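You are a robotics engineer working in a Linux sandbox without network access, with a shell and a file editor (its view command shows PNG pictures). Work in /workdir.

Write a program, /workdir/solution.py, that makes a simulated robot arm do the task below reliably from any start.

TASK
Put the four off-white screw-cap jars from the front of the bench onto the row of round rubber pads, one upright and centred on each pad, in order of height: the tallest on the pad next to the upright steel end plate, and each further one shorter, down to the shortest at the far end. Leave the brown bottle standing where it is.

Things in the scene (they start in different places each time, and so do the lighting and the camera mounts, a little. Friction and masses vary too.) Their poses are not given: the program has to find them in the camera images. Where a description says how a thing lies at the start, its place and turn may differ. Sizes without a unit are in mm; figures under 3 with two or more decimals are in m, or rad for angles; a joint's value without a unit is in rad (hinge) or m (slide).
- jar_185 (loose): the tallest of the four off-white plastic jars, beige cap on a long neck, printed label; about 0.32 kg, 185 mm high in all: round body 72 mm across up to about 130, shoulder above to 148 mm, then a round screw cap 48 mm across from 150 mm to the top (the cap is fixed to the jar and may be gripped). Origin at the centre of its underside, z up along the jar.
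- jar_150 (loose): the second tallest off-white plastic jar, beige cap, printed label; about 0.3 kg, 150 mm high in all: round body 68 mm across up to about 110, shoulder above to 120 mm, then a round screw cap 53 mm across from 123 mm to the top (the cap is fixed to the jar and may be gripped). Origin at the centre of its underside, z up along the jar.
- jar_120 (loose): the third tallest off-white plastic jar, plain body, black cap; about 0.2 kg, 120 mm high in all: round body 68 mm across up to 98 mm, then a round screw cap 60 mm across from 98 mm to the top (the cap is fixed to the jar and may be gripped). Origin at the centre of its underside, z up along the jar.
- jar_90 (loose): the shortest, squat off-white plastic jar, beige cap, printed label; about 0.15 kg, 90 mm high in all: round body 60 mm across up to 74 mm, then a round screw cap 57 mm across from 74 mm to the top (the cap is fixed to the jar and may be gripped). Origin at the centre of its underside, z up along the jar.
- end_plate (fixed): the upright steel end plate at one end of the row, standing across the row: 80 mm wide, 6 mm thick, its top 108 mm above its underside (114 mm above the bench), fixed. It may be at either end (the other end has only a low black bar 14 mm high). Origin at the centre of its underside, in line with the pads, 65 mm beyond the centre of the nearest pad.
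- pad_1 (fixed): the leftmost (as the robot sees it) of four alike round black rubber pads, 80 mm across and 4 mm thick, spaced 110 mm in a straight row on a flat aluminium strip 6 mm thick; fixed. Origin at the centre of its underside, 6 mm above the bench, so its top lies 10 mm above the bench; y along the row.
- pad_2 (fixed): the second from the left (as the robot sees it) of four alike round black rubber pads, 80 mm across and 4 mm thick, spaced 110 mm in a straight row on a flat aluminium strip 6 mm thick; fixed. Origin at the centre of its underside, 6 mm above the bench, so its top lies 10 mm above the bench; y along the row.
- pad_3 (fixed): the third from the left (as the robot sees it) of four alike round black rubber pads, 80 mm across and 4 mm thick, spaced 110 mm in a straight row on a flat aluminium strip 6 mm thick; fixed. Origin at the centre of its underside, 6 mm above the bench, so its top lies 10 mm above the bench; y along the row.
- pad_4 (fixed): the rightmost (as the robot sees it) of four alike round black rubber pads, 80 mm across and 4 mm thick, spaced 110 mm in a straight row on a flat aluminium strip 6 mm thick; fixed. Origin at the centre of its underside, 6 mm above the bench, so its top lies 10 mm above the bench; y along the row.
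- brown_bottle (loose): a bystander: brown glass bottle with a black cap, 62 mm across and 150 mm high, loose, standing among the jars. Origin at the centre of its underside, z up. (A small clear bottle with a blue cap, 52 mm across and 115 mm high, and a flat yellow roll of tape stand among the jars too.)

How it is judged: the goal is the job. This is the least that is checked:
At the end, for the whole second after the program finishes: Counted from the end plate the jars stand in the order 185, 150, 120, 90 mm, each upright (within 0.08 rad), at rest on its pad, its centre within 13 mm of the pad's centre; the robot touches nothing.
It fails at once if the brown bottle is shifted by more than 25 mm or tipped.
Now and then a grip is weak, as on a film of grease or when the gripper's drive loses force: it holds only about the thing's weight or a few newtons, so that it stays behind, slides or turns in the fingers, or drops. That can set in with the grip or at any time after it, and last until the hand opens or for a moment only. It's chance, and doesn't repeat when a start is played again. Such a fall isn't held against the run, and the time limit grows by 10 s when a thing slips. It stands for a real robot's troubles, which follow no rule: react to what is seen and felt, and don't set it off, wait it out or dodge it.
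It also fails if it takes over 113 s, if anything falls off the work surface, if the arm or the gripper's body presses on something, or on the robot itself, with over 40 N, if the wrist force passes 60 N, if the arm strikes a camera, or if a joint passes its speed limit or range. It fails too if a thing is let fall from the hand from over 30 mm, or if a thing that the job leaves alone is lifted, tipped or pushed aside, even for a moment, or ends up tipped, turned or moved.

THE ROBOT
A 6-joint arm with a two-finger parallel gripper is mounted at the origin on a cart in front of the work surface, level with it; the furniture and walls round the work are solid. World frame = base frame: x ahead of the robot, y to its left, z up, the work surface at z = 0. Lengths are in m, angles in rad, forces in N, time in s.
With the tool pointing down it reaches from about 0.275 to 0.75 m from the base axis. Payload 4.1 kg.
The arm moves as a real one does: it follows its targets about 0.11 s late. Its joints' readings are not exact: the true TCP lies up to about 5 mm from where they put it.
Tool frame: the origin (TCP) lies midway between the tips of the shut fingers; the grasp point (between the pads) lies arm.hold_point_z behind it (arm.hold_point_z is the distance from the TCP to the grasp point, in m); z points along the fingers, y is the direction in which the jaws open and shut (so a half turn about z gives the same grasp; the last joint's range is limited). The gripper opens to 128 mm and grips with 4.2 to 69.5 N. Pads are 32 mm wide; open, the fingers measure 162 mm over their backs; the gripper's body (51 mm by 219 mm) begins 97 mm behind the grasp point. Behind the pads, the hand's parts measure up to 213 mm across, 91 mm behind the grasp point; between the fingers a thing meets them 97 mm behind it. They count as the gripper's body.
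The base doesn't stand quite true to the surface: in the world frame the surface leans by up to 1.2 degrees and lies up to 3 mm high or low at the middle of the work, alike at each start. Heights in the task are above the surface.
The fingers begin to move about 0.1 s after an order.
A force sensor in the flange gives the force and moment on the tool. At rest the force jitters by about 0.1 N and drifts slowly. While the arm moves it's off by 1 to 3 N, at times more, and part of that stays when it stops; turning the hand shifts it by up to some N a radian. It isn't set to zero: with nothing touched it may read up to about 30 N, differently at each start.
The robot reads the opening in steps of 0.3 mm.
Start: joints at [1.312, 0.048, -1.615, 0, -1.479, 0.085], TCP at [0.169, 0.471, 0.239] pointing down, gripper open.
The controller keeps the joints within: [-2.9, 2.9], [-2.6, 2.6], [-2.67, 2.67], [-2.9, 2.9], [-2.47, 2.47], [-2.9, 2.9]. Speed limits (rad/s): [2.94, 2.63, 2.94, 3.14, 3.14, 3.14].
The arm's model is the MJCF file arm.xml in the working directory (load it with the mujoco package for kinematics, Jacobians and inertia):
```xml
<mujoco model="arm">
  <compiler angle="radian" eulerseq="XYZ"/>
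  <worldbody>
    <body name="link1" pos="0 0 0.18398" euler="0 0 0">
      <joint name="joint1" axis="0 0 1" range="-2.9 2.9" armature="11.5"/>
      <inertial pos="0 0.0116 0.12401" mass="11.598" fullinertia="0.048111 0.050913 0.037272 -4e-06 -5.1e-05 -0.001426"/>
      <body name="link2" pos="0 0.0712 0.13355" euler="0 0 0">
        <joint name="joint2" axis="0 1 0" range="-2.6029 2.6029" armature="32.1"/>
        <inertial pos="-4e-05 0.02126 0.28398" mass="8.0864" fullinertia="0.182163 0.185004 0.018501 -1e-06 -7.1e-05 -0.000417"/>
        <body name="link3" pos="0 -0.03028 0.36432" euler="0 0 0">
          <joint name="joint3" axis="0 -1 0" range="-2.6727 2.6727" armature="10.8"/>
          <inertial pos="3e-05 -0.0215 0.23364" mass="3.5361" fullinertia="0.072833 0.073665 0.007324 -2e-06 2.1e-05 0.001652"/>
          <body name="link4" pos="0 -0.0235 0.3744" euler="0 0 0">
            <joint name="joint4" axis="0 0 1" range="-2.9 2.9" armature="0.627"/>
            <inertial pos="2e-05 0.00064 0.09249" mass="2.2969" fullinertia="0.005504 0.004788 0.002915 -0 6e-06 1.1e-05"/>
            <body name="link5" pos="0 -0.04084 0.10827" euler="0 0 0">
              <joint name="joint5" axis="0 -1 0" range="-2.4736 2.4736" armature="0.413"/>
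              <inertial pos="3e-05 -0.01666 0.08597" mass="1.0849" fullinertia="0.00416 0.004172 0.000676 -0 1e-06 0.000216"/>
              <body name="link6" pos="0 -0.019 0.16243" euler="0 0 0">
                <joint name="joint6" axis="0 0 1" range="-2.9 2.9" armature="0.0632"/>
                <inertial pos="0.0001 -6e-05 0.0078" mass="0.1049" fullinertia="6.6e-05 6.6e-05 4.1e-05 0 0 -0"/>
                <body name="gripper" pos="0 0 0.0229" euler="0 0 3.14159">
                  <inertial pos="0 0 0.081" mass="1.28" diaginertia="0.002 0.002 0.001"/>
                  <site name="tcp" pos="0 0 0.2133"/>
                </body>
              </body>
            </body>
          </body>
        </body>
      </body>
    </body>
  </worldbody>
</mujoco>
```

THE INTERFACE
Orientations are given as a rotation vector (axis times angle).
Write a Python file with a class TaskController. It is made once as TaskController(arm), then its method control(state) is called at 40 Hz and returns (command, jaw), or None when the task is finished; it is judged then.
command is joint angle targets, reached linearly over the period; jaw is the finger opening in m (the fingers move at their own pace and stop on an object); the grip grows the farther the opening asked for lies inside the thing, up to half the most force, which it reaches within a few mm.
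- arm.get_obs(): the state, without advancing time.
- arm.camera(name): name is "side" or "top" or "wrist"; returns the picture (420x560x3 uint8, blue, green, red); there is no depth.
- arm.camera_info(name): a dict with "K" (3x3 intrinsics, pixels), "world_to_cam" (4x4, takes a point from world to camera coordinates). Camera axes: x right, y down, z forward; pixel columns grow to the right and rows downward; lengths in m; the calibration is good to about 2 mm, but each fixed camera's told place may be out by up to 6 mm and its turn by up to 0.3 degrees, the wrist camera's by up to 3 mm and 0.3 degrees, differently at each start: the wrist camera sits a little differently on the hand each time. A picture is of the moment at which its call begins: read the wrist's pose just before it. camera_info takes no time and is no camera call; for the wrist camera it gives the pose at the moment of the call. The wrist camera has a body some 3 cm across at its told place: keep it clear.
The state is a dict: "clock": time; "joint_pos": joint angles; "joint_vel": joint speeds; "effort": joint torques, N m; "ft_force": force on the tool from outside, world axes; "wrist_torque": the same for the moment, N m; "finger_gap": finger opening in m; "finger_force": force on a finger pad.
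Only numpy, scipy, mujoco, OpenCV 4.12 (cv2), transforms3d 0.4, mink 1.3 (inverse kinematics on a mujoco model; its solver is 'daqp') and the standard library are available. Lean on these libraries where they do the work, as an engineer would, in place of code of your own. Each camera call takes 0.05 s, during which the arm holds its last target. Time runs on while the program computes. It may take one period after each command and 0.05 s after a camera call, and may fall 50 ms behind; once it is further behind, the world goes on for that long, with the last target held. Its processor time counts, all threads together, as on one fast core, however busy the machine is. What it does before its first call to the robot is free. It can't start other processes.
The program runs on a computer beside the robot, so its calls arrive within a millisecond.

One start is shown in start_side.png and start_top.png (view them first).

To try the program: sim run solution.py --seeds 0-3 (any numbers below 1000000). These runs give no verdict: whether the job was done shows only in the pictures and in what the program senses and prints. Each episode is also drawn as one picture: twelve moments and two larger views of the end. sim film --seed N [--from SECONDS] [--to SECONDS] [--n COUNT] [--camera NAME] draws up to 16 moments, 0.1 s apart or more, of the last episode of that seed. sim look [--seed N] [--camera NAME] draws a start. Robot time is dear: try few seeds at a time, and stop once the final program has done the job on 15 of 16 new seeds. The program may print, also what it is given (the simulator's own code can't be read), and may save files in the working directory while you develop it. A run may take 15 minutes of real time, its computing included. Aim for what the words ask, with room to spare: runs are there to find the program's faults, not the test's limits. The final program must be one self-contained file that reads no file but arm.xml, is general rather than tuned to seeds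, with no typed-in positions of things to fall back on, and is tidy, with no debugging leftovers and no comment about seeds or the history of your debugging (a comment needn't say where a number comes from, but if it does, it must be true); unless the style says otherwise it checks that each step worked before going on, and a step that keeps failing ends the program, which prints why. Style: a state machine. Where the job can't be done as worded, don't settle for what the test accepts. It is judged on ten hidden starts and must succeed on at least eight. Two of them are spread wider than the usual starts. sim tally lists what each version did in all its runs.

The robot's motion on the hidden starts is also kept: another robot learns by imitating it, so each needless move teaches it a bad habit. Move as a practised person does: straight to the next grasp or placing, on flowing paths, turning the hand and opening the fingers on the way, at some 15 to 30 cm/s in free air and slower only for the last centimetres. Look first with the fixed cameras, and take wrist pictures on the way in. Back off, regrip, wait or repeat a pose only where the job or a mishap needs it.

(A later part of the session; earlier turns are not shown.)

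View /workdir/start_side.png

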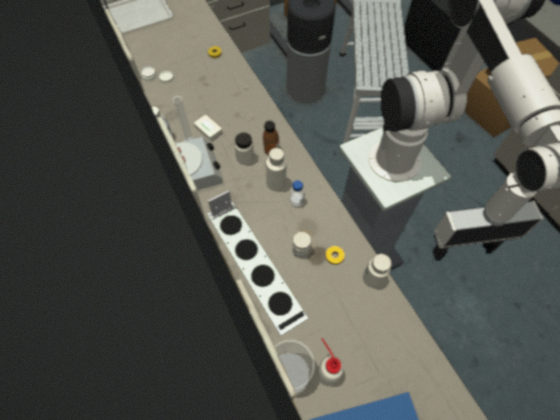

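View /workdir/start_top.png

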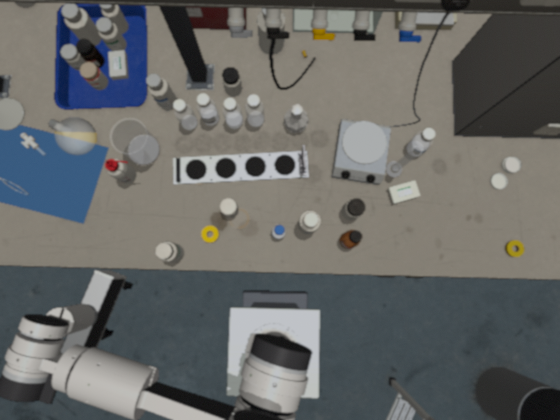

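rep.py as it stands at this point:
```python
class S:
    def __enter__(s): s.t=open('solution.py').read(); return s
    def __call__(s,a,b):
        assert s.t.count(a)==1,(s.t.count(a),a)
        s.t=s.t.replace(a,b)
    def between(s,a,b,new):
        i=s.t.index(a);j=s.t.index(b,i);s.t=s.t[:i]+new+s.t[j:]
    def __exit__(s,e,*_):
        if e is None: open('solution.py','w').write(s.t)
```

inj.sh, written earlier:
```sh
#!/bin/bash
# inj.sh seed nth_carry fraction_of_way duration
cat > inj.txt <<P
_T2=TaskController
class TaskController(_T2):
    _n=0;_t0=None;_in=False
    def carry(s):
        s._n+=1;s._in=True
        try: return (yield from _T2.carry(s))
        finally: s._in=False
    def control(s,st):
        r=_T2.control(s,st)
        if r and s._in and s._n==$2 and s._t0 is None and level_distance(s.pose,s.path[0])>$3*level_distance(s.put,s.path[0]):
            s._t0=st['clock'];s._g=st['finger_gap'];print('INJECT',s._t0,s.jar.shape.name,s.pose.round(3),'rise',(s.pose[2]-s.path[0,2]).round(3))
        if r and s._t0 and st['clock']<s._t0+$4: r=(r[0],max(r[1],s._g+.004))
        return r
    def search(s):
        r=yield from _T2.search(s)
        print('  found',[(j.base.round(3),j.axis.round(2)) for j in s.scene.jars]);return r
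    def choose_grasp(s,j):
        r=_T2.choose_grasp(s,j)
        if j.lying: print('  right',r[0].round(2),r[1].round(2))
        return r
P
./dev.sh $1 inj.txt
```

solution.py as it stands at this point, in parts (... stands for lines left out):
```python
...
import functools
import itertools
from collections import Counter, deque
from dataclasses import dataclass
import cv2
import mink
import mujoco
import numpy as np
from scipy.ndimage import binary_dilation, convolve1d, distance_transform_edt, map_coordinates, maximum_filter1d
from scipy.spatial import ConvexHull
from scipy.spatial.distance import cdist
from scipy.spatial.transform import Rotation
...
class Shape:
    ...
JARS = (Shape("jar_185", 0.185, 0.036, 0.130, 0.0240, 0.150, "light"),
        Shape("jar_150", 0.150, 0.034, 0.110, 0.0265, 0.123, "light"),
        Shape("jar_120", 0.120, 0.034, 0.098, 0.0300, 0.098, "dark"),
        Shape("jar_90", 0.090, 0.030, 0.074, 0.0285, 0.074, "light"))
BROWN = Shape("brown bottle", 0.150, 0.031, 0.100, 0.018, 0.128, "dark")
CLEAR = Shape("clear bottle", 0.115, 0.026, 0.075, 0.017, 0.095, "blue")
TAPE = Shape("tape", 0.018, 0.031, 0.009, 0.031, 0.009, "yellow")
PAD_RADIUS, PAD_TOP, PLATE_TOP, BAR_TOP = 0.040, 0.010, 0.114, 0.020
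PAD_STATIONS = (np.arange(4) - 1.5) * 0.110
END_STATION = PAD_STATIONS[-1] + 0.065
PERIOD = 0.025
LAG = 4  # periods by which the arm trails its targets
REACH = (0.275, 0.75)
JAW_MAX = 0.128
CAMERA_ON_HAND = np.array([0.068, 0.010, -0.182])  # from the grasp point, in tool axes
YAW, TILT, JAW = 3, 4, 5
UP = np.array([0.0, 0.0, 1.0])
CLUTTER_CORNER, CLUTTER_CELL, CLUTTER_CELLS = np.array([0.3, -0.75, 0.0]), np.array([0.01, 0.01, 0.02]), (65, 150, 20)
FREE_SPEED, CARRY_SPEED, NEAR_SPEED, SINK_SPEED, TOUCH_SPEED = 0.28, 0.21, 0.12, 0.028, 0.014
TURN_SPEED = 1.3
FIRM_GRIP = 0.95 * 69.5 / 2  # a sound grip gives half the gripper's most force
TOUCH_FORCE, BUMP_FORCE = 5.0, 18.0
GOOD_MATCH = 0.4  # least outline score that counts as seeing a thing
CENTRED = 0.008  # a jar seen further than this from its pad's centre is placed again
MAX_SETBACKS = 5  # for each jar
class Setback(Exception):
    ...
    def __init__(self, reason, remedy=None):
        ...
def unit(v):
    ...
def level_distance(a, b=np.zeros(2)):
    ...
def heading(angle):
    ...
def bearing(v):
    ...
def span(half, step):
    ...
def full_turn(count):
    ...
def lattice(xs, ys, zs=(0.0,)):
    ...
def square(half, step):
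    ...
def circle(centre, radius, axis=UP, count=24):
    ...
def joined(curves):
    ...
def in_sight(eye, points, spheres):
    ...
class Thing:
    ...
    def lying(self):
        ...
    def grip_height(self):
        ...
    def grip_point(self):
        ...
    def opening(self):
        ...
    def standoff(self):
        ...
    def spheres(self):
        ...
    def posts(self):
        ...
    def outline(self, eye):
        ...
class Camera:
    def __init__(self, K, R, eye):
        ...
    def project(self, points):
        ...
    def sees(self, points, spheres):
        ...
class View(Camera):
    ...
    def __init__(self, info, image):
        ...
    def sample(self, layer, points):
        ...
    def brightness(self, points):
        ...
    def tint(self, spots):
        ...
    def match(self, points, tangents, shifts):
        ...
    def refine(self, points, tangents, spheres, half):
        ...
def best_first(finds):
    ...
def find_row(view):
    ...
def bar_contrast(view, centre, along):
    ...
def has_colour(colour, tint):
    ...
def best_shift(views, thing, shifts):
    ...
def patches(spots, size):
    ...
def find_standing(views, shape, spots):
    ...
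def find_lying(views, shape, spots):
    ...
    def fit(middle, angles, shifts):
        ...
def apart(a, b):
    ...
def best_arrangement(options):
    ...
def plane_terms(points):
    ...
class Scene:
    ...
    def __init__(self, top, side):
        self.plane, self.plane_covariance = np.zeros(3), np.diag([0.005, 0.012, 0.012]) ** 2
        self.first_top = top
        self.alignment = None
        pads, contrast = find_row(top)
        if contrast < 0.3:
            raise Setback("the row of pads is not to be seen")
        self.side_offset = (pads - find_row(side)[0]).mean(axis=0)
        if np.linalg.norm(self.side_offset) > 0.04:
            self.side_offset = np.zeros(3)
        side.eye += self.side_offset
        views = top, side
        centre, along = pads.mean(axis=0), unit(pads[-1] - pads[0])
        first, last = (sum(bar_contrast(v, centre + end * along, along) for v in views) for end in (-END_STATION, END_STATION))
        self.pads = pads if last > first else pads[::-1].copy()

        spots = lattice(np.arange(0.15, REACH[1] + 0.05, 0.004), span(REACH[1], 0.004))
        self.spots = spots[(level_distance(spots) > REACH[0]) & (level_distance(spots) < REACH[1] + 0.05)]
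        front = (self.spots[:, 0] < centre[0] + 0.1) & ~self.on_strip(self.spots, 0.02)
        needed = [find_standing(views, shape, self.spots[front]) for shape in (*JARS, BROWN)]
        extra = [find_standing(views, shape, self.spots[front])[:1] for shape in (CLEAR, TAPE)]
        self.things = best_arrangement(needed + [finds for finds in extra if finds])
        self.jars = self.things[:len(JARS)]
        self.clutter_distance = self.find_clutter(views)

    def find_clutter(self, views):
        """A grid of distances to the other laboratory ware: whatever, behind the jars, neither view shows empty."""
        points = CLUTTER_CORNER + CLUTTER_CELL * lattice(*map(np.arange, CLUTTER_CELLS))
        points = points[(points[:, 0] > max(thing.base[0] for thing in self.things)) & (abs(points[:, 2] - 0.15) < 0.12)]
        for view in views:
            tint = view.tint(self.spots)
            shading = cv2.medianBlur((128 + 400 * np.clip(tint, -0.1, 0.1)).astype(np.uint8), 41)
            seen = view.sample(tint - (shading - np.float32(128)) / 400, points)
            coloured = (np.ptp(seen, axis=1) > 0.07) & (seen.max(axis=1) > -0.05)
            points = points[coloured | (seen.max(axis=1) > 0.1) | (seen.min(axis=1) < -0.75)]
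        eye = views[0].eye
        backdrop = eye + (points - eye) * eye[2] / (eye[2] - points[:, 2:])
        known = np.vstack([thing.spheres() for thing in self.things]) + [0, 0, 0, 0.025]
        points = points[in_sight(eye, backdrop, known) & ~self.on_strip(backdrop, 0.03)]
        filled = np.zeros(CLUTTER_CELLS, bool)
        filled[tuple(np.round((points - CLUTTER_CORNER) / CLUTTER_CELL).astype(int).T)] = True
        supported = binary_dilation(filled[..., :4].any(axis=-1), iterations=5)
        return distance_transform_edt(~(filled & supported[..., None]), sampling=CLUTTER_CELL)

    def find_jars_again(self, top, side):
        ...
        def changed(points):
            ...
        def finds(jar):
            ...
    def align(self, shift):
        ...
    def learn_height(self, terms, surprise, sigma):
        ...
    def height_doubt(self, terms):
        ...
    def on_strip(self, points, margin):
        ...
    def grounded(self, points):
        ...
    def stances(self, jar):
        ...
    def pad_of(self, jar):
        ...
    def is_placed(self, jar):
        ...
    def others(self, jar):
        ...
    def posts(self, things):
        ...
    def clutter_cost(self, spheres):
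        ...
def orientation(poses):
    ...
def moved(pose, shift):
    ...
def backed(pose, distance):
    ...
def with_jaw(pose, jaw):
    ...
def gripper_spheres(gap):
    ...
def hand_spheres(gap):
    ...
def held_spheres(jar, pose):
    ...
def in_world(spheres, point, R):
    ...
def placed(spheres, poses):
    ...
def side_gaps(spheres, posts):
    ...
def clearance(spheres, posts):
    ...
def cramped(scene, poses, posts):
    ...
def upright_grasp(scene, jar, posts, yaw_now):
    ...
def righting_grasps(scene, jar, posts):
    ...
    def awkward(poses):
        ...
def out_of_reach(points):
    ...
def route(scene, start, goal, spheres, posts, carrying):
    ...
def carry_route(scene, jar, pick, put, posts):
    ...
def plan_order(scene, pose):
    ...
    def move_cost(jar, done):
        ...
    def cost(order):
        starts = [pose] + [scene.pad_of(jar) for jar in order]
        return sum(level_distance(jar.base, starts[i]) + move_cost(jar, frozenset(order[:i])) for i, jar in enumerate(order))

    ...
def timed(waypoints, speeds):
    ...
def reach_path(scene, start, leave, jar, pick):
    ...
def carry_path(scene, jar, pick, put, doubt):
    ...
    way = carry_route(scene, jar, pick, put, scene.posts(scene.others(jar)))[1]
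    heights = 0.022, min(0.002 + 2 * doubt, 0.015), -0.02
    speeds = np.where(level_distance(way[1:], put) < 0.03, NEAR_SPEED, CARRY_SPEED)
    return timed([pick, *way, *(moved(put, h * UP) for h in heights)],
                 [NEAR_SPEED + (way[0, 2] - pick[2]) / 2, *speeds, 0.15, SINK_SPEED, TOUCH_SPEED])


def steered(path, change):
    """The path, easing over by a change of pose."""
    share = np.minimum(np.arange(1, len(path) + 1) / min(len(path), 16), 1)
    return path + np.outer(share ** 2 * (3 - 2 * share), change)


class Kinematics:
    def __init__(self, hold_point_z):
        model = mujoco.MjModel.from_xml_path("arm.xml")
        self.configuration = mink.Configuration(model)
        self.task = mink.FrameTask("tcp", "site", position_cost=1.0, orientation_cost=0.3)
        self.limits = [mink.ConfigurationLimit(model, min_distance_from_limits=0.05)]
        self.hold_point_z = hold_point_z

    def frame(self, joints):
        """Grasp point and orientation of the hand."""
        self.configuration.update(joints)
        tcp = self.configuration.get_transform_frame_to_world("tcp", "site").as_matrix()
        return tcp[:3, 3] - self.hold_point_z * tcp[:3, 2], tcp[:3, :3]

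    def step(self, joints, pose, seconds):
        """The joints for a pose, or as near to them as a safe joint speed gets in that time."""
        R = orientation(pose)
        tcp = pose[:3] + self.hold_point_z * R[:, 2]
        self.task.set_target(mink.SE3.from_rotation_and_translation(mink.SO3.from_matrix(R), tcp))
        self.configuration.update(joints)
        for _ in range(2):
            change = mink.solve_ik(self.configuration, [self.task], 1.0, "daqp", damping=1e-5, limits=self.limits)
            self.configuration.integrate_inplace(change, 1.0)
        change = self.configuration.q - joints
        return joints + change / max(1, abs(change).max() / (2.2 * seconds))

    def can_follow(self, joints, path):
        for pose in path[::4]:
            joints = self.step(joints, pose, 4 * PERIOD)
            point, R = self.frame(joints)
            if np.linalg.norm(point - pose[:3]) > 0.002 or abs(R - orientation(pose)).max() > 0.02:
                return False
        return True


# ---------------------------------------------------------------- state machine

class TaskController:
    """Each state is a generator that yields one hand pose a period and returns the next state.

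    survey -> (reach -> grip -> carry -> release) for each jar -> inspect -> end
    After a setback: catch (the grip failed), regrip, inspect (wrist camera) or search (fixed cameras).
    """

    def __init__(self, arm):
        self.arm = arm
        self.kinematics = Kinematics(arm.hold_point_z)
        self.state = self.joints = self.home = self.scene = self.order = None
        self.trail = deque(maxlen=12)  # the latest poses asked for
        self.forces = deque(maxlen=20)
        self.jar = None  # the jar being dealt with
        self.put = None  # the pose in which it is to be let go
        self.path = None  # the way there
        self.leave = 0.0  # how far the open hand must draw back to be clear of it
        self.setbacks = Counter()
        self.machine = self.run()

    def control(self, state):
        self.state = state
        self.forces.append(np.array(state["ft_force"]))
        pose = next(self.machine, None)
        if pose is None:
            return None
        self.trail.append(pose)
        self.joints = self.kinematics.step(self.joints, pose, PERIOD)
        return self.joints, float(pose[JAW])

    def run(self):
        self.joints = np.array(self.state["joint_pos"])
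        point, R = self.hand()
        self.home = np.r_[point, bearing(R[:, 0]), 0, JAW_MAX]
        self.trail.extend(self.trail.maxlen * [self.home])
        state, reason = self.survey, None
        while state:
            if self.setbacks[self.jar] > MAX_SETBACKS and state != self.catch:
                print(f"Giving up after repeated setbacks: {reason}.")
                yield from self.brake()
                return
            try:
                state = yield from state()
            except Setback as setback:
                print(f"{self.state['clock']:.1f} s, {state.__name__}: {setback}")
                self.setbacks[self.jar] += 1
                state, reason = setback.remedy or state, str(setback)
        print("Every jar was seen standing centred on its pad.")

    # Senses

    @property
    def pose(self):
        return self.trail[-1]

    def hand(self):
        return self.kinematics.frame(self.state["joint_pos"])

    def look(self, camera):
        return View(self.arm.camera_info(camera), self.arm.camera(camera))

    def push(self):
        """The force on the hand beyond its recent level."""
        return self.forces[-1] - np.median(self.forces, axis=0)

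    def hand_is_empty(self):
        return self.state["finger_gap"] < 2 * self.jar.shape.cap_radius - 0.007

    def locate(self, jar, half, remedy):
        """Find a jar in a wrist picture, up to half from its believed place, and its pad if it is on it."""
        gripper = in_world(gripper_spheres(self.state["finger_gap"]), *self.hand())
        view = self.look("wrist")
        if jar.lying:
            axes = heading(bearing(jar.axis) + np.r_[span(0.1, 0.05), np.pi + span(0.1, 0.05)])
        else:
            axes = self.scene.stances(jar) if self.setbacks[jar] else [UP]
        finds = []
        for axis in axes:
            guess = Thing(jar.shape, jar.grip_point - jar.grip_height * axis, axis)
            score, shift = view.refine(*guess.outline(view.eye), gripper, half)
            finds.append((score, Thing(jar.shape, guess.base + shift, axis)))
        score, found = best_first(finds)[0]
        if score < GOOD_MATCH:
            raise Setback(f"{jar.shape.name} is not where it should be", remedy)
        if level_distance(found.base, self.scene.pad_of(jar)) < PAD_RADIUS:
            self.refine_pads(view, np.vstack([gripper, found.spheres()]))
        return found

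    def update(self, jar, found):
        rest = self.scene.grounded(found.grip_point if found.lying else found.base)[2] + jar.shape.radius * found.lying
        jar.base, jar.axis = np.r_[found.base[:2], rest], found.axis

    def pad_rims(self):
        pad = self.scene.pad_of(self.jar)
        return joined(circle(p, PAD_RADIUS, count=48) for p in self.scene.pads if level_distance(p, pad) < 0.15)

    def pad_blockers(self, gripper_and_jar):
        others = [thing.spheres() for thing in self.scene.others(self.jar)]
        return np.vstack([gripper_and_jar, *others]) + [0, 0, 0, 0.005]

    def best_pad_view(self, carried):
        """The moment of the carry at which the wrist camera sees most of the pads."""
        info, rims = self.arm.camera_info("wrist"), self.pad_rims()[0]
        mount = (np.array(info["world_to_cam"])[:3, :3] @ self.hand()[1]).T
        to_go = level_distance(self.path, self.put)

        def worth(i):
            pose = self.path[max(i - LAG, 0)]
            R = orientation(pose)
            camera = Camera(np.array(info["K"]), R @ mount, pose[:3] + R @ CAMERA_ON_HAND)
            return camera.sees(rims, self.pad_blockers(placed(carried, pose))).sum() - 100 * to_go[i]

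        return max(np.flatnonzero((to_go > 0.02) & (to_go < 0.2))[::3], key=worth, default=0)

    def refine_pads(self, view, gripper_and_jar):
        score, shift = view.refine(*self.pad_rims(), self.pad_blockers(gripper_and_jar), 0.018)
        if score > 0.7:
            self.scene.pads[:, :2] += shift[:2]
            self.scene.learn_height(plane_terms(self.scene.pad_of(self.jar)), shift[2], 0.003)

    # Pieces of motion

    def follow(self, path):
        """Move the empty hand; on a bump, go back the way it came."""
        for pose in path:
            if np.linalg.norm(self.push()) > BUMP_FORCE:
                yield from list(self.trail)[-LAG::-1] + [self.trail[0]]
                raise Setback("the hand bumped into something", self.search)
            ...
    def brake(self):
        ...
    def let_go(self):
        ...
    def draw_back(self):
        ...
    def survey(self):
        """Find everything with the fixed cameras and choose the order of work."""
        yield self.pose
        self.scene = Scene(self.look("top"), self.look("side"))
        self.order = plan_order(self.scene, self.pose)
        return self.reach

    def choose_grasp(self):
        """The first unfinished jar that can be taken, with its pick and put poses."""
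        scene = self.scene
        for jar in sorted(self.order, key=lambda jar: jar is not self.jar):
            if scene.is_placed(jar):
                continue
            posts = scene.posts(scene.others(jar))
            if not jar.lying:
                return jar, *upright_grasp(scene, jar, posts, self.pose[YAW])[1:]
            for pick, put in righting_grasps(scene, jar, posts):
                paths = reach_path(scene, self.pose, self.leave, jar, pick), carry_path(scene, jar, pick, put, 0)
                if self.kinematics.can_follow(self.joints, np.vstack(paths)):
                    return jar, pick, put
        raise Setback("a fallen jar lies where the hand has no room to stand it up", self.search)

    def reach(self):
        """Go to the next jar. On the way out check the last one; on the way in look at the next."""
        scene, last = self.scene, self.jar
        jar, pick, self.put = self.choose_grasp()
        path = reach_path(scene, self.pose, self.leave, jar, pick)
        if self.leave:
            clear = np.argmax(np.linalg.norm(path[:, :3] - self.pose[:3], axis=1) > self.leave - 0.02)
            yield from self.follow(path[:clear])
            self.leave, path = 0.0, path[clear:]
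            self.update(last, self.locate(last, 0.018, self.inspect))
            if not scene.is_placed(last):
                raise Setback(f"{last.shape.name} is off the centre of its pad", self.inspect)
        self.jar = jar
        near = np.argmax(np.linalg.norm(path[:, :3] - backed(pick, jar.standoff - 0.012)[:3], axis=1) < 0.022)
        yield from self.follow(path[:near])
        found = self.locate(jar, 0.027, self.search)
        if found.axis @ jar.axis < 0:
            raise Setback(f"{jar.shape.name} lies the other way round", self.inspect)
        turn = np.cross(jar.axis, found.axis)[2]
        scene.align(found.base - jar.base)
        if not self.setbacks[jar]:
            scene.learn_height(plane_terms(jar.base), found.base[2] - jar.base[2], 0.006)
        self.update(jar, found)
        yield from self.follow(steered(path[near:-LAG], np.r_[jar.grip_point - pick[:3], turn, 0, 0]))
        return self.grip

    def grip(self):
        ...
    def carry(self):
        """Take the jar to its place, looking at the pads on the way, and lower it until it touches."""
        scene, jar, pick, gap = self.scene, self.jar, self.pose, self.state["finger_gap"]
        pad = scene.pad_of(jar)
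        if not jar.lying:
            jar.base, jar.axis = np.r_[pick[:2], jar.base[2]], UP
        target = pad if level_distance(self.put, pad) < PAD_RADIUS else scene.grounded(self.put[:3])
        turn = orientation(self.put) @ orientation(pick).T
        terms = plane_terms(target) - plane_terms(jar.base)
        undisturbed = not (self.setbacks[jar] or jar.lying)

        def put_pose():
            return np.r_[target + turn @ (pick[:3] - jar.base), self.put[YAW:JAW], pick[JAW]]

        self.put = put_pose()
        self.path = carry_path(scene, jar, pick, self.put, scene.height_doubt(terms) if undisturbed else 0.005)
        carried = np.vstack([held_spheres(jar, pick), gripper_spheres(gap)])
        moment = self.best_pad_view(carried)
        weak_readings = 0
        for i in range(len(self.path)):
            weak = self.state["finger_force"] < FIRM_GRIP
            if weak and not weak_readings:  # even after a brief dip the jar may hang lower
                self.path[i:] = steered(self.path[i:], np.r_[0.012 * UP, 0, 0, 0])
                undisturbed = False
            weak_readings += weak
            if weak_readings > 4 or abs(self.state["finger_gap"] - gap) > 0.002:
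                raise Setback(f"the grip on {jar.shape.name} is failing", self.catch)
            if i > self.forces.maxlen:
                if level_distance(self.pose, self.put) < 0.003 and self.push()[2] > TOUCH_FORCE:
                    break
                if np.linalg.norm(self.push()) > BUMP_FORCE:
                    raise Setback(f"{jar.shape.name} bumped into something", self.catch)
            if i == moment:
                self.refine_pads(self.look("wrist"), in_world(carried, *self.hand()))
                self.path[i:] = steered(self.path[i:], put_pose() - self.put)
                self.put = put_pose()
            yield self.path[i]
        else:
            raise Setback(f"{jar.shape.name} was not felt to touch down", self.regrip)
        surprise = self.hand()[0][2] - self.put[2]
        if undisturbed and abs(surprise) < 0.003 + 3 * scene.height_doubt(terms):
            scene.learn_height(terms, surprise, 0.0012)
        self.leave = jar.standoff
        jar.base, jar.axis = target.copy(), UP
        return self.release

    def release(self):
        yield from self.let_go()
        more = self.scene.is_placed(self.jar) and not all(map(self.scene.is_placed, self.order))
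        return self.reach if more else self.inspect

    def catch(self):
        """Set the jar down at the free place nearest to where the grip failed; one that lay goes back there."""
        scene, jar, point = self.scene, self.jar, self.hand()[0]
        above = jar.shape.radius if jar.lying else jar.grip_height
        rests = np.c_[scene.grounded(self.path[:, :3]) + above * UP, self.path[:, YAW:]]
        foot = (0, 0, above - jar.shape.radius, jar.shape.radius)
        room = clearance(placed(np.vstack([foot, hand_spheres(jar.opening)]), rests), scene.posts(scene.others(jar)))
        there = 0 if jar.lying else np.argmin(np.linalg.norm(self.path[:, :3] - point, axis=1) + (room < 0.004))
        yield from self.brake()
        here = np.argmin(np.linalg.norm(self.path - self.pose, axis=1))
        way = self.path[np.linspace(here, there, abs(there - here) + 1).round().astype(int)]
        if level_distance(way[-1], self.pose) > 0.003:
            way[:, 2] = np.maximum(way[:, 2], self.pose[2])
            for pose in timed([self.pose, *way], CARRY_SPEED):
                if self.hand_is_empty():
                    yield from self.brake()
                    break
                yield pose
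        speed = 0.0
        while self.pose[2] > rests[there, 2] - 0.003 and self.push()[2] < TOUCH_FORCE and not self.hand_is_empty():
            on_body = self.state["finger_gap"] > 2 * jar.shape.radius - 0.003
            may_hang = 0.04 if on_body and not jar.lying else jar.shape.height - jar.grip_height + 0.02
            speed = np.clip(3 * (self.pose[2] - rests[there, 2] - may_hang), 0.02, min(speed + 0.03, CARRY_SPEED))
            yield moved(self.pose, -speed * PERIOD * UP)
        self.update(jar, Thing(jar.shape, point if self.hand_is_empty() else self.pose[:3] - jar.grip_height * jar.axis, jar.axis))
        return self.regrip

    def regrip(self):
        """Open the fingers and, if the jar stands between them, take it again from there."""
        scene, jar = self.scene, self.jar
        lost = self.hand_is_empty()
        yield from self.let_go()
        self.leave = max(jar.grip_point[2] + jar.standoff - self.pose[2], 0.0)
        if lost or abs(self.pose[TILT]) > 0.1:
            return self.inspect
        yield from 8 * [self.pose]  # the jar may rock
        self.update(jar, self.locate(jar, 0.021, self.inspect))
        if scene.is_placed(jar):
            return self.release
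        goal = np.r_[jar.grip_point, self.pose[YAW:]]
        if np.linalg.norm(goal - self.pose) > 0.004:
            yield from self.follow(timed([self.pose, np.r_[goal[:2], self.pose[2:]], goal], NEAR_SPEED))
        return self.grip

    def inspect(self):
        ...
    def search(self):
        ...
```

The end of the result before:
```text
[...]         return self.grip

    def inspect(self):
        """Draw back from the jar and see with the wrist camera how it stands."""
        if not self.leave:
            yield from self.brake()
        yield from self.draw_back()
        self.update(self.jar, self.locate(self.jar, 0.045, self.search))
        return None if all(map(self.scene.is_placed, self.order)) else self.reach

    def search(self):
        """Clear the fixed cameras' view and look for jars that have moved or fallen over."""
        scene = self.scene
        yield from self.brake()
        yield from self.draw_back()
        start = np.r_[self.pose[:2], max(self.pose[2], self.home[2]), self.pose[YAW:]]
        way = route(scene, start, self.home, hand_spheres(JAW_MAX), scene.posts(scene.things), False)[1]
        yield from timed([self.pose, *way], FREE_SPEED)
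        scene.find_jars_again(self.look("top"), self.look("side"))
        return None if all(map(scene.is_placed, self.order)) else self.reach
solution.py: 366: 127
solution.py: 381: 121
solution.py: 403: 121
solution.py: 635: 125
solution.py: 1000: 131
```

```bash
cd /workdir; export OMP_NUM_THREADS=1; python - <<'E'
from rep import S
with S() as r:
    r.between('    def catch(self):','    def regrip(self):','''    def catch(self):
        """Stop and set the slipping jar down."""
        jar, point, level = self.jar, self.hand()[0], np.median(self.forces, axis=0)[2]

        def touching():
            return self.forces[-1][2] - level > TOUCH_FORCE

        yield from self.brake()
        may_hang = jar.shape.height - jar.grip_height + 0.02
        way, rest = landing(self.scene, jar, self.path, self.pose, point, may_hang)
        relief = 0.0
        for pose in timed([self.pose, *way], CARRY_SPEED):
            if self.hand_is_empty():
                yield from self.brake()
                break
            relief += 0.0004 * touching()
            yield moved(pose, relief * UP)
        speed = 0.0
        while self.pose[2] > rest - 0.003 and not touching() and not self.hand_is_empty():
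            on_body = self.state["finger_gap"] > 2 * jar.shape.radius - 0.003 and not jar.lying
            free_fall = self.pose[2] - rest - (0.03 if on_body else may_hang)
            speed = np.clip(3 * free_fall, 0.02, speed + 0.02)
            yield moved(self.pose, -speed * PERIOD * UP)
        if not self.hand_is_empty():
            point = self.pose[:3]
        self.update(jar, Thing(jar.shape, point - jar.grip_height * jar.axis, jar.axis))
        return self.regrip

'''.replace("free_fall","headroom"))
    r('def steered(path','''def landing(scene, jar, path, pose, slip_point, may_hang):
    """Waypoints along a carry's path to above a free place for the jar, and the hand's height when it rests there.

    A jar that may already be touching goes back to where it slipped, one that lay to where it lay.
    """
    above = jar.shape.radius if jar.lying else jar.grip_height
    rests = np.c_[scene.grounded(path[:, :3]) + above * UP, path[:, YAW:]]
    spheres = np.vstack([(0, 0, above - jar.shape.radius, jar.shape.radius), hand_spheres(jar.opening)])
    blocked = clearance(placed(spheres, rests), scene.posts(scene.others(jar))) < 0.004
    here = np.argmin(np.linalg.norm(path - pose, axis=1))
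    wanted = slip_point if slip_point[2] < rests[here, 2] + may_hang else pose[:3]
    there = 0 if jar.lying else np.argmin(np.linalg.norm(path[:, :3] - wanted, axis=1) + blocked)
    way = path[[*np.linspace(here, there, abs(there - here) + 1).round().astype(int), there]]
    way[:, 2] = np.maximum(way[:, 2], pose[2])
    way[-1, 2] = min(way[-1, 2], rests[there, 2] + may_hang)
    return way, rests[there, 2]


def steered(path''')
    r('was not felt to touch down", self.regrip)','was not felt to touch down", self.catch)')
    r("self.locate(jar, 0.027, self.search)","self.locate(jar, 0.027, self.inspect)")
    r("        scene.align(found.base - jar.base)\n","")
    r("        if level_distance(found.base, self.scene.pad_of(jar))","        self.scene.align(found.base - jar.base)\n        if level_distance(found.base, self.scene.pad_of(jar))")
    i=r.t.index('    def choose_grasp');j=r.t.index('    def reach(self)');blk=r.t[i:j];r.t=r.t[:i]+r.t[j:]
    r("    # Pieces of motion\n\n","    # Pieces of motion\n\n"+blk)
    r('''    def update(self, jar, found):
''','''    def update(self, jar, found):
        """Believe the jar to be as found, resting on the bench or the pads."""
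''')
    r('''        first, last = (sum(bar_contrast(v, centre + end * along, along) for v in views) for end in (-END_STATION, END_STATION))''',
      '''        first, last = (sum(bar_contrast(view, centre + end * along, along) for view in views)
                       for end in (-END_STATION, END_STATION))''')
    r('''        points = points[(points[:, 0] > max(thing.base[0] for thing in self.things)) & (abs(points[:, 2] - 0.15) < 0.12)]''',
      '''        behind = points[:, 0] > max(thing.base[0] for thing in self.things)
        points = points[behind & (points[:, 2] > 0.03) & (points[:, 2] < 0.27)]''')
    r(''' + move_cost(jar, frozenset(order[:i])) for i, jar''',''' + move_cost(jar, frozenset(order[:i]))
                   for i, jar''')
E
(./inj.sh 2 1 0.45 0.2; ./inj.sh 7 2 0.5 0.5; ./inj.sh 10 1 0.4 0.075; ./inj.sh 9 3 0.6 0.6) | grep -v "touch \|1 run"
```

```text
seed 2: ran (41.38 s, 1.41 s of it while the program computed)
  : {'wrist_N': 29.95, 'joint_speed': 0.44}
      2.79 jar_185 [0.498 0.163 0.   ] [0.85] [  0.    0.  -10.7]  
    INJECT 5.0167 jar_185 [0.567 0.196 0.142 1.231 0.    0.036] rise 0.033
    5.2 s, carry: the grip on jar_185 is failing
      miss [0.15 0.2  0.19 0.19]
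    6.5 s, regrip: jar_185 is not where it should be
      7.37 jar_185 [0.57  0.2   0.006] [0.59 0.55] [ 45.4 -17.2 -11.6] [-0.05  0.12  0.99] 
      7.72 jar_185 [0.616 0.183 0.006] [0.52] [ -7.3  21.7 -13.5]  
    8.6 s, reach: the hand bumped into something
      found [(array([ 0.506,  0.227, -0.004]), array([0., 0., 1.])), (array([ 0.355,  0.247, -0.004]), array([0., 0., 1.])), (array([ 0.385, -0.217, -0.003]), array([0., 0., 1.])), (array([ 0.389, -0.333, -0.003]), array([0., 0., 1.]))]
      13.53 jar_185 [ 0.506  0.227 -0.004] [0.77] [ 3.9  0.6 -3.8]  
    15.1 s, carry: the grip on jar_185 is failing
      18.31 jar_185 [0.62  0.277 0.006] [0.66 0.  ] [4.2 0.3 3.2]  PADERR 4.2
      19.01 jar_185 [0.624 0.277 0.006] [0.79 0.  ] [-0.7 -0.2 -0.8]  PADERR 3.5
      20.03 jar_150 [ 0.355  0.247 -0.004] [0.71] [-4.8  2.5 -3.6]  
      25.46 jar_150 [0.609 0.168 0.007] [0.7  0.98] [ 1.2 -0.9 -4.3]  PADERR 2.4
      27.08 jar_120 [ 0.385 -0.217 -0.002] [0.75] [-8.  -0.1 -8.8]  
      32.43 jar_120 [0.599 0.059 0.006] [0.81 0.96] [ 0.2  0.8 -0.4]  PADERR 1.9
      34.13 jar_90 [ 0.389 -0.333 -0.01 ] [0.68] [-8.8  0.4 -2.3]  
      40.03 jar_90 [ 0.59  -0.052  0.004] [0.76 0.98] [ 0.4  0.9 -5.7]  PADERR 2.3
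    Every jar was seen standing centred on its pad.
seed 2 drawn, picture: /workdir/pics/film_54_2.png
seed 7: ran (33.85 s, 0.88 s of it while the program computed)
  : {'wrist_N': 21.09, 'joint_speed': 0.3}
      3.10 jar_185 [0.47  0.024 0.   ] [0.6] [ 0.   0.  -9.6]  
      8.20 jar_185 [0.61  0.255 0.012] [0.63 0.97] [-1.1  1.6 -2.2]  PADERR 1.3
      9.15 jar_90 [0.417 0.325 0.002] [0.65] [ 4.1  0.6 -6.2]  
    10.5 s, carry: the grip on jar_90 is failing
      12.28 jar_90 [0.422 0.325 0.   ] [0.53] [-0.7  1.6 -1. ]  
      17.60 jar_90 [ 0.591 -0.075  0.006] [0.64 0.98] [-0.6  2.  -0.5]  PADERR 1.9
      18.50 jar_150 [ 0.422 -0.209 -0.007] [0.71] [-2.2 -4.  -3.4]  
      24.25 jar_150 [0.604 0.144 0.009] [0.72 0.97] [-0.1  1.3 -1.3]  PADERR 1.2
      26.18 jar_120 [ 0.377 -0.324 -0.009] [0.77] [-3.9 -2.2 -1.1]  
      32.50 jar_120 [0.596 0.035 0.008] [0.82 0.98] [ 0.4  0.7 -0.2]  PADERR 0.7
    Every jar was seen standing centred on its pad.
seed 7 drawn, picture: /workdir/pics/film_55_7.png
seed 10: ran (41.75 s, 10.15 s of it while the program computed)
  : {'wrist_N': 17.02, 'joint_speed': 0.31}
      4.42 jar_150 [ 0.372 -0.424  0.   ] [0.56] [ 0.   0.  -8.6]  
    INJECT 7.2917 jar_150 [ 0.428 -0.205  0.197  1.164  0.     0.041] rise 0.108
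    7.4 s, carry: the grip on jar_150 is failing
      miss [0.2]
    8.2 s, inspect: jar_150 is not where it should be
      found [(array([ 0.447,  0.11 , -0.002]), array([0., 0., 1.])), (array([ 0.443, -0.158,  0.031]), array([0.36, 0.93, 0.  ])), (array([ 0.441,  0.332, -0.001]), array([0., 0., 1.])), (array([0.527, 0.122, 0.028]), array([ 0.15, -0.99,  0.  ]))]
      14.43 jar_185 [ 0.447  0.11  -0.002] [0.78] [ 7.9  4.8 -9.4]  
      19.98 jar_185 [ 0.608 -0.028  0.005] [0.75 0.98] [-1.6  1.9 -1.4]  PADERR 2.3
      21.46 jar_120 [ 0.441  0.332 -0.004] [0.76] [7.9 6.6 1.3]  
    25.6 s, reach: a fallen jar lies where the hand has no room to stand it up
      found [(array([ 0.606, -0.026,  0.006]), array([0., 0., 1.])), (array([ 0.445, -0.158,  0.029]), array([0.36, 0.93, 0.  ])), (array([0.625, 0.191, 0.007]), array([0., 0., 1.])), (array([0.525, 0.12 , 0.026]), array([ 0.15, -0.99,  0.  ]))]
    29.2 s, reach: a fallen jar lies where the hand has no room to stand it up
      found [(array([ 0.606, -0.026,  0.006]), array([0., 0., 1.])), (array([ 0.445, -0.158,  0.029]), array([0.36, 0.93, 0.  ])), (array([0.625, 0.191, 0.007]), array([0., 0., 1.])), (array([0.525, 0.12 , 0.026]), array([ 0.15, -0.99,  0.  ]))]
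    31.6 s, reach: a fallen jar lies where the hand has no room to stand it up
      found [(array([ 0.606, -0.026,  0.006]), array([0., 0., 1.])), (array([ 0.445, -0.158,  0.029]), array([0.36, 0.93, 0.  ])), (array([0.625, 0.191, 0.007]), array([0., 0., 1.])), (array([0.525, 0.12 , 0.026]), array([ 0.15, -0.99,  0.  ]))]
    33.9 s, reach: a fallen jar lies where the hand has no room to stand it up
      found [(array([ 0.606, -0.026,  0.006]), array([0., 0., 1.])), (array([ 0.443, -0.158,  0.029]), array([0.36, 0.93, 0.  ])), (array([0.625, 0.191, 0.007]), array([0., 0., 1.])), (array([0.525, 0.12 , 0.026]), array([ 0.15, -0.99,  0.  ]))]
    36.2 s, reach: a fallen jar lies where the hand has no room to stand it up
      found [(array([ 0.606, -0.026,  0.006]), array([0., 0., 1.])), (array([ 0.443, -0.158,  0.029]), array([0.36, 0.93, 0.  ])), (array([0.625, 0.191, 0.007]), array([0., 0., 1.])), (array([0.525, 0.12 , 0.026]), array([ 0.15, -0.99,  0.  ]))]
    38.6 s, reach: a fallen jar lies where the hand has no room to stand it up
    Giving up after repeated setbacks: a fallen jar lies where the hand has no room to stand it up.
seed 10 drawn, picture: /workdir/pics/film_56_10.png
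seed 9: ran (50.98 s, 1.78 s of it while the program computed)
  : {'wrist_N': 17.62, 'joint_speed': 0.7}
      3.73 jar_90 [ 0.495 -0.129  0.   ] [0.66] [ 0.   0.  -8.8]  
      9.15 jar_90 [0.66 0.24 0.01] [0.62 0.98] [ 1.4 -0.8 -0.4]  PADERR 1.9
      10.00 jar_185 [0.525 0.372 0.001] [0.69] [ 1.8  0.8 -6. ]  
      16.48 jar_185 [ 0.677 -0.091  0.006] [0.69 0.98] [-0.7 -0.5 -1.3]  PADERR 1.6
      17.98 jar_120 [ 0.471 -0.384 -0.009] [0.76] [-1.9 -7.9 -0.5]  
    INJECT 21.5 jar_120 [ 0.529 -0.06   0.182  0.661  0.     0.048] rise 0.109
    21.6 s, carry: the grip on jar_120 is failing
      miss [0.18]
    23.4 s, inspect: jar_120 is not where it should be
      found [(array([ 0.676, -0.091,  0.006]), array([0., 0., 1.])), (array([ 0.437,  0.137, -0.003]), array([0., 0., 1.])), (array([0.506, 0.087, 0.032]), array([0.4 , 0.92, 0.  ])), (array([0.662, 0.239, 0.01 ]), array([0., 0., 1.]))]
      29.23 jar_150 [ 0.437  0.137 -0.003] [0.72] [ 1.2 -0.5 -5.8]  
      right [ 0.53  0.14  0.03  1.16 -0.4   0.1 ] [0.48 0.34 0.06 1.02 1.17 0.1 ]
      34.63 jar_150 [0.672 0.02  0.007] [0.64 0.97] [ 0.7 -1.9 -3.9]  PADERR 3.0
      35.56 jar_120 [0.506 0.087 0.031] [0.56 0.45] [ 3.7 -2.4 -6. ] [0.4  0.92 0.  ] 
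      42.08 jar_120 [ 0.48   0.342 -0.001] [0.72] [ 2.8  2.7 -2. ]  
      43.73 jar_120 [ 0.483  0.345 -0.   ] [0.74] [-1.9 -4.  -2.9]  
      49.63 jar_120 [0.666 0.128 0.009] [0.83 0.98] [-0.3 -2.1 -1.7]  PADERR 3.6
    Every jar was seen standing centred on its pad.
seed 9 drawn, picture: /workdir/pics/film_57_9.png
```

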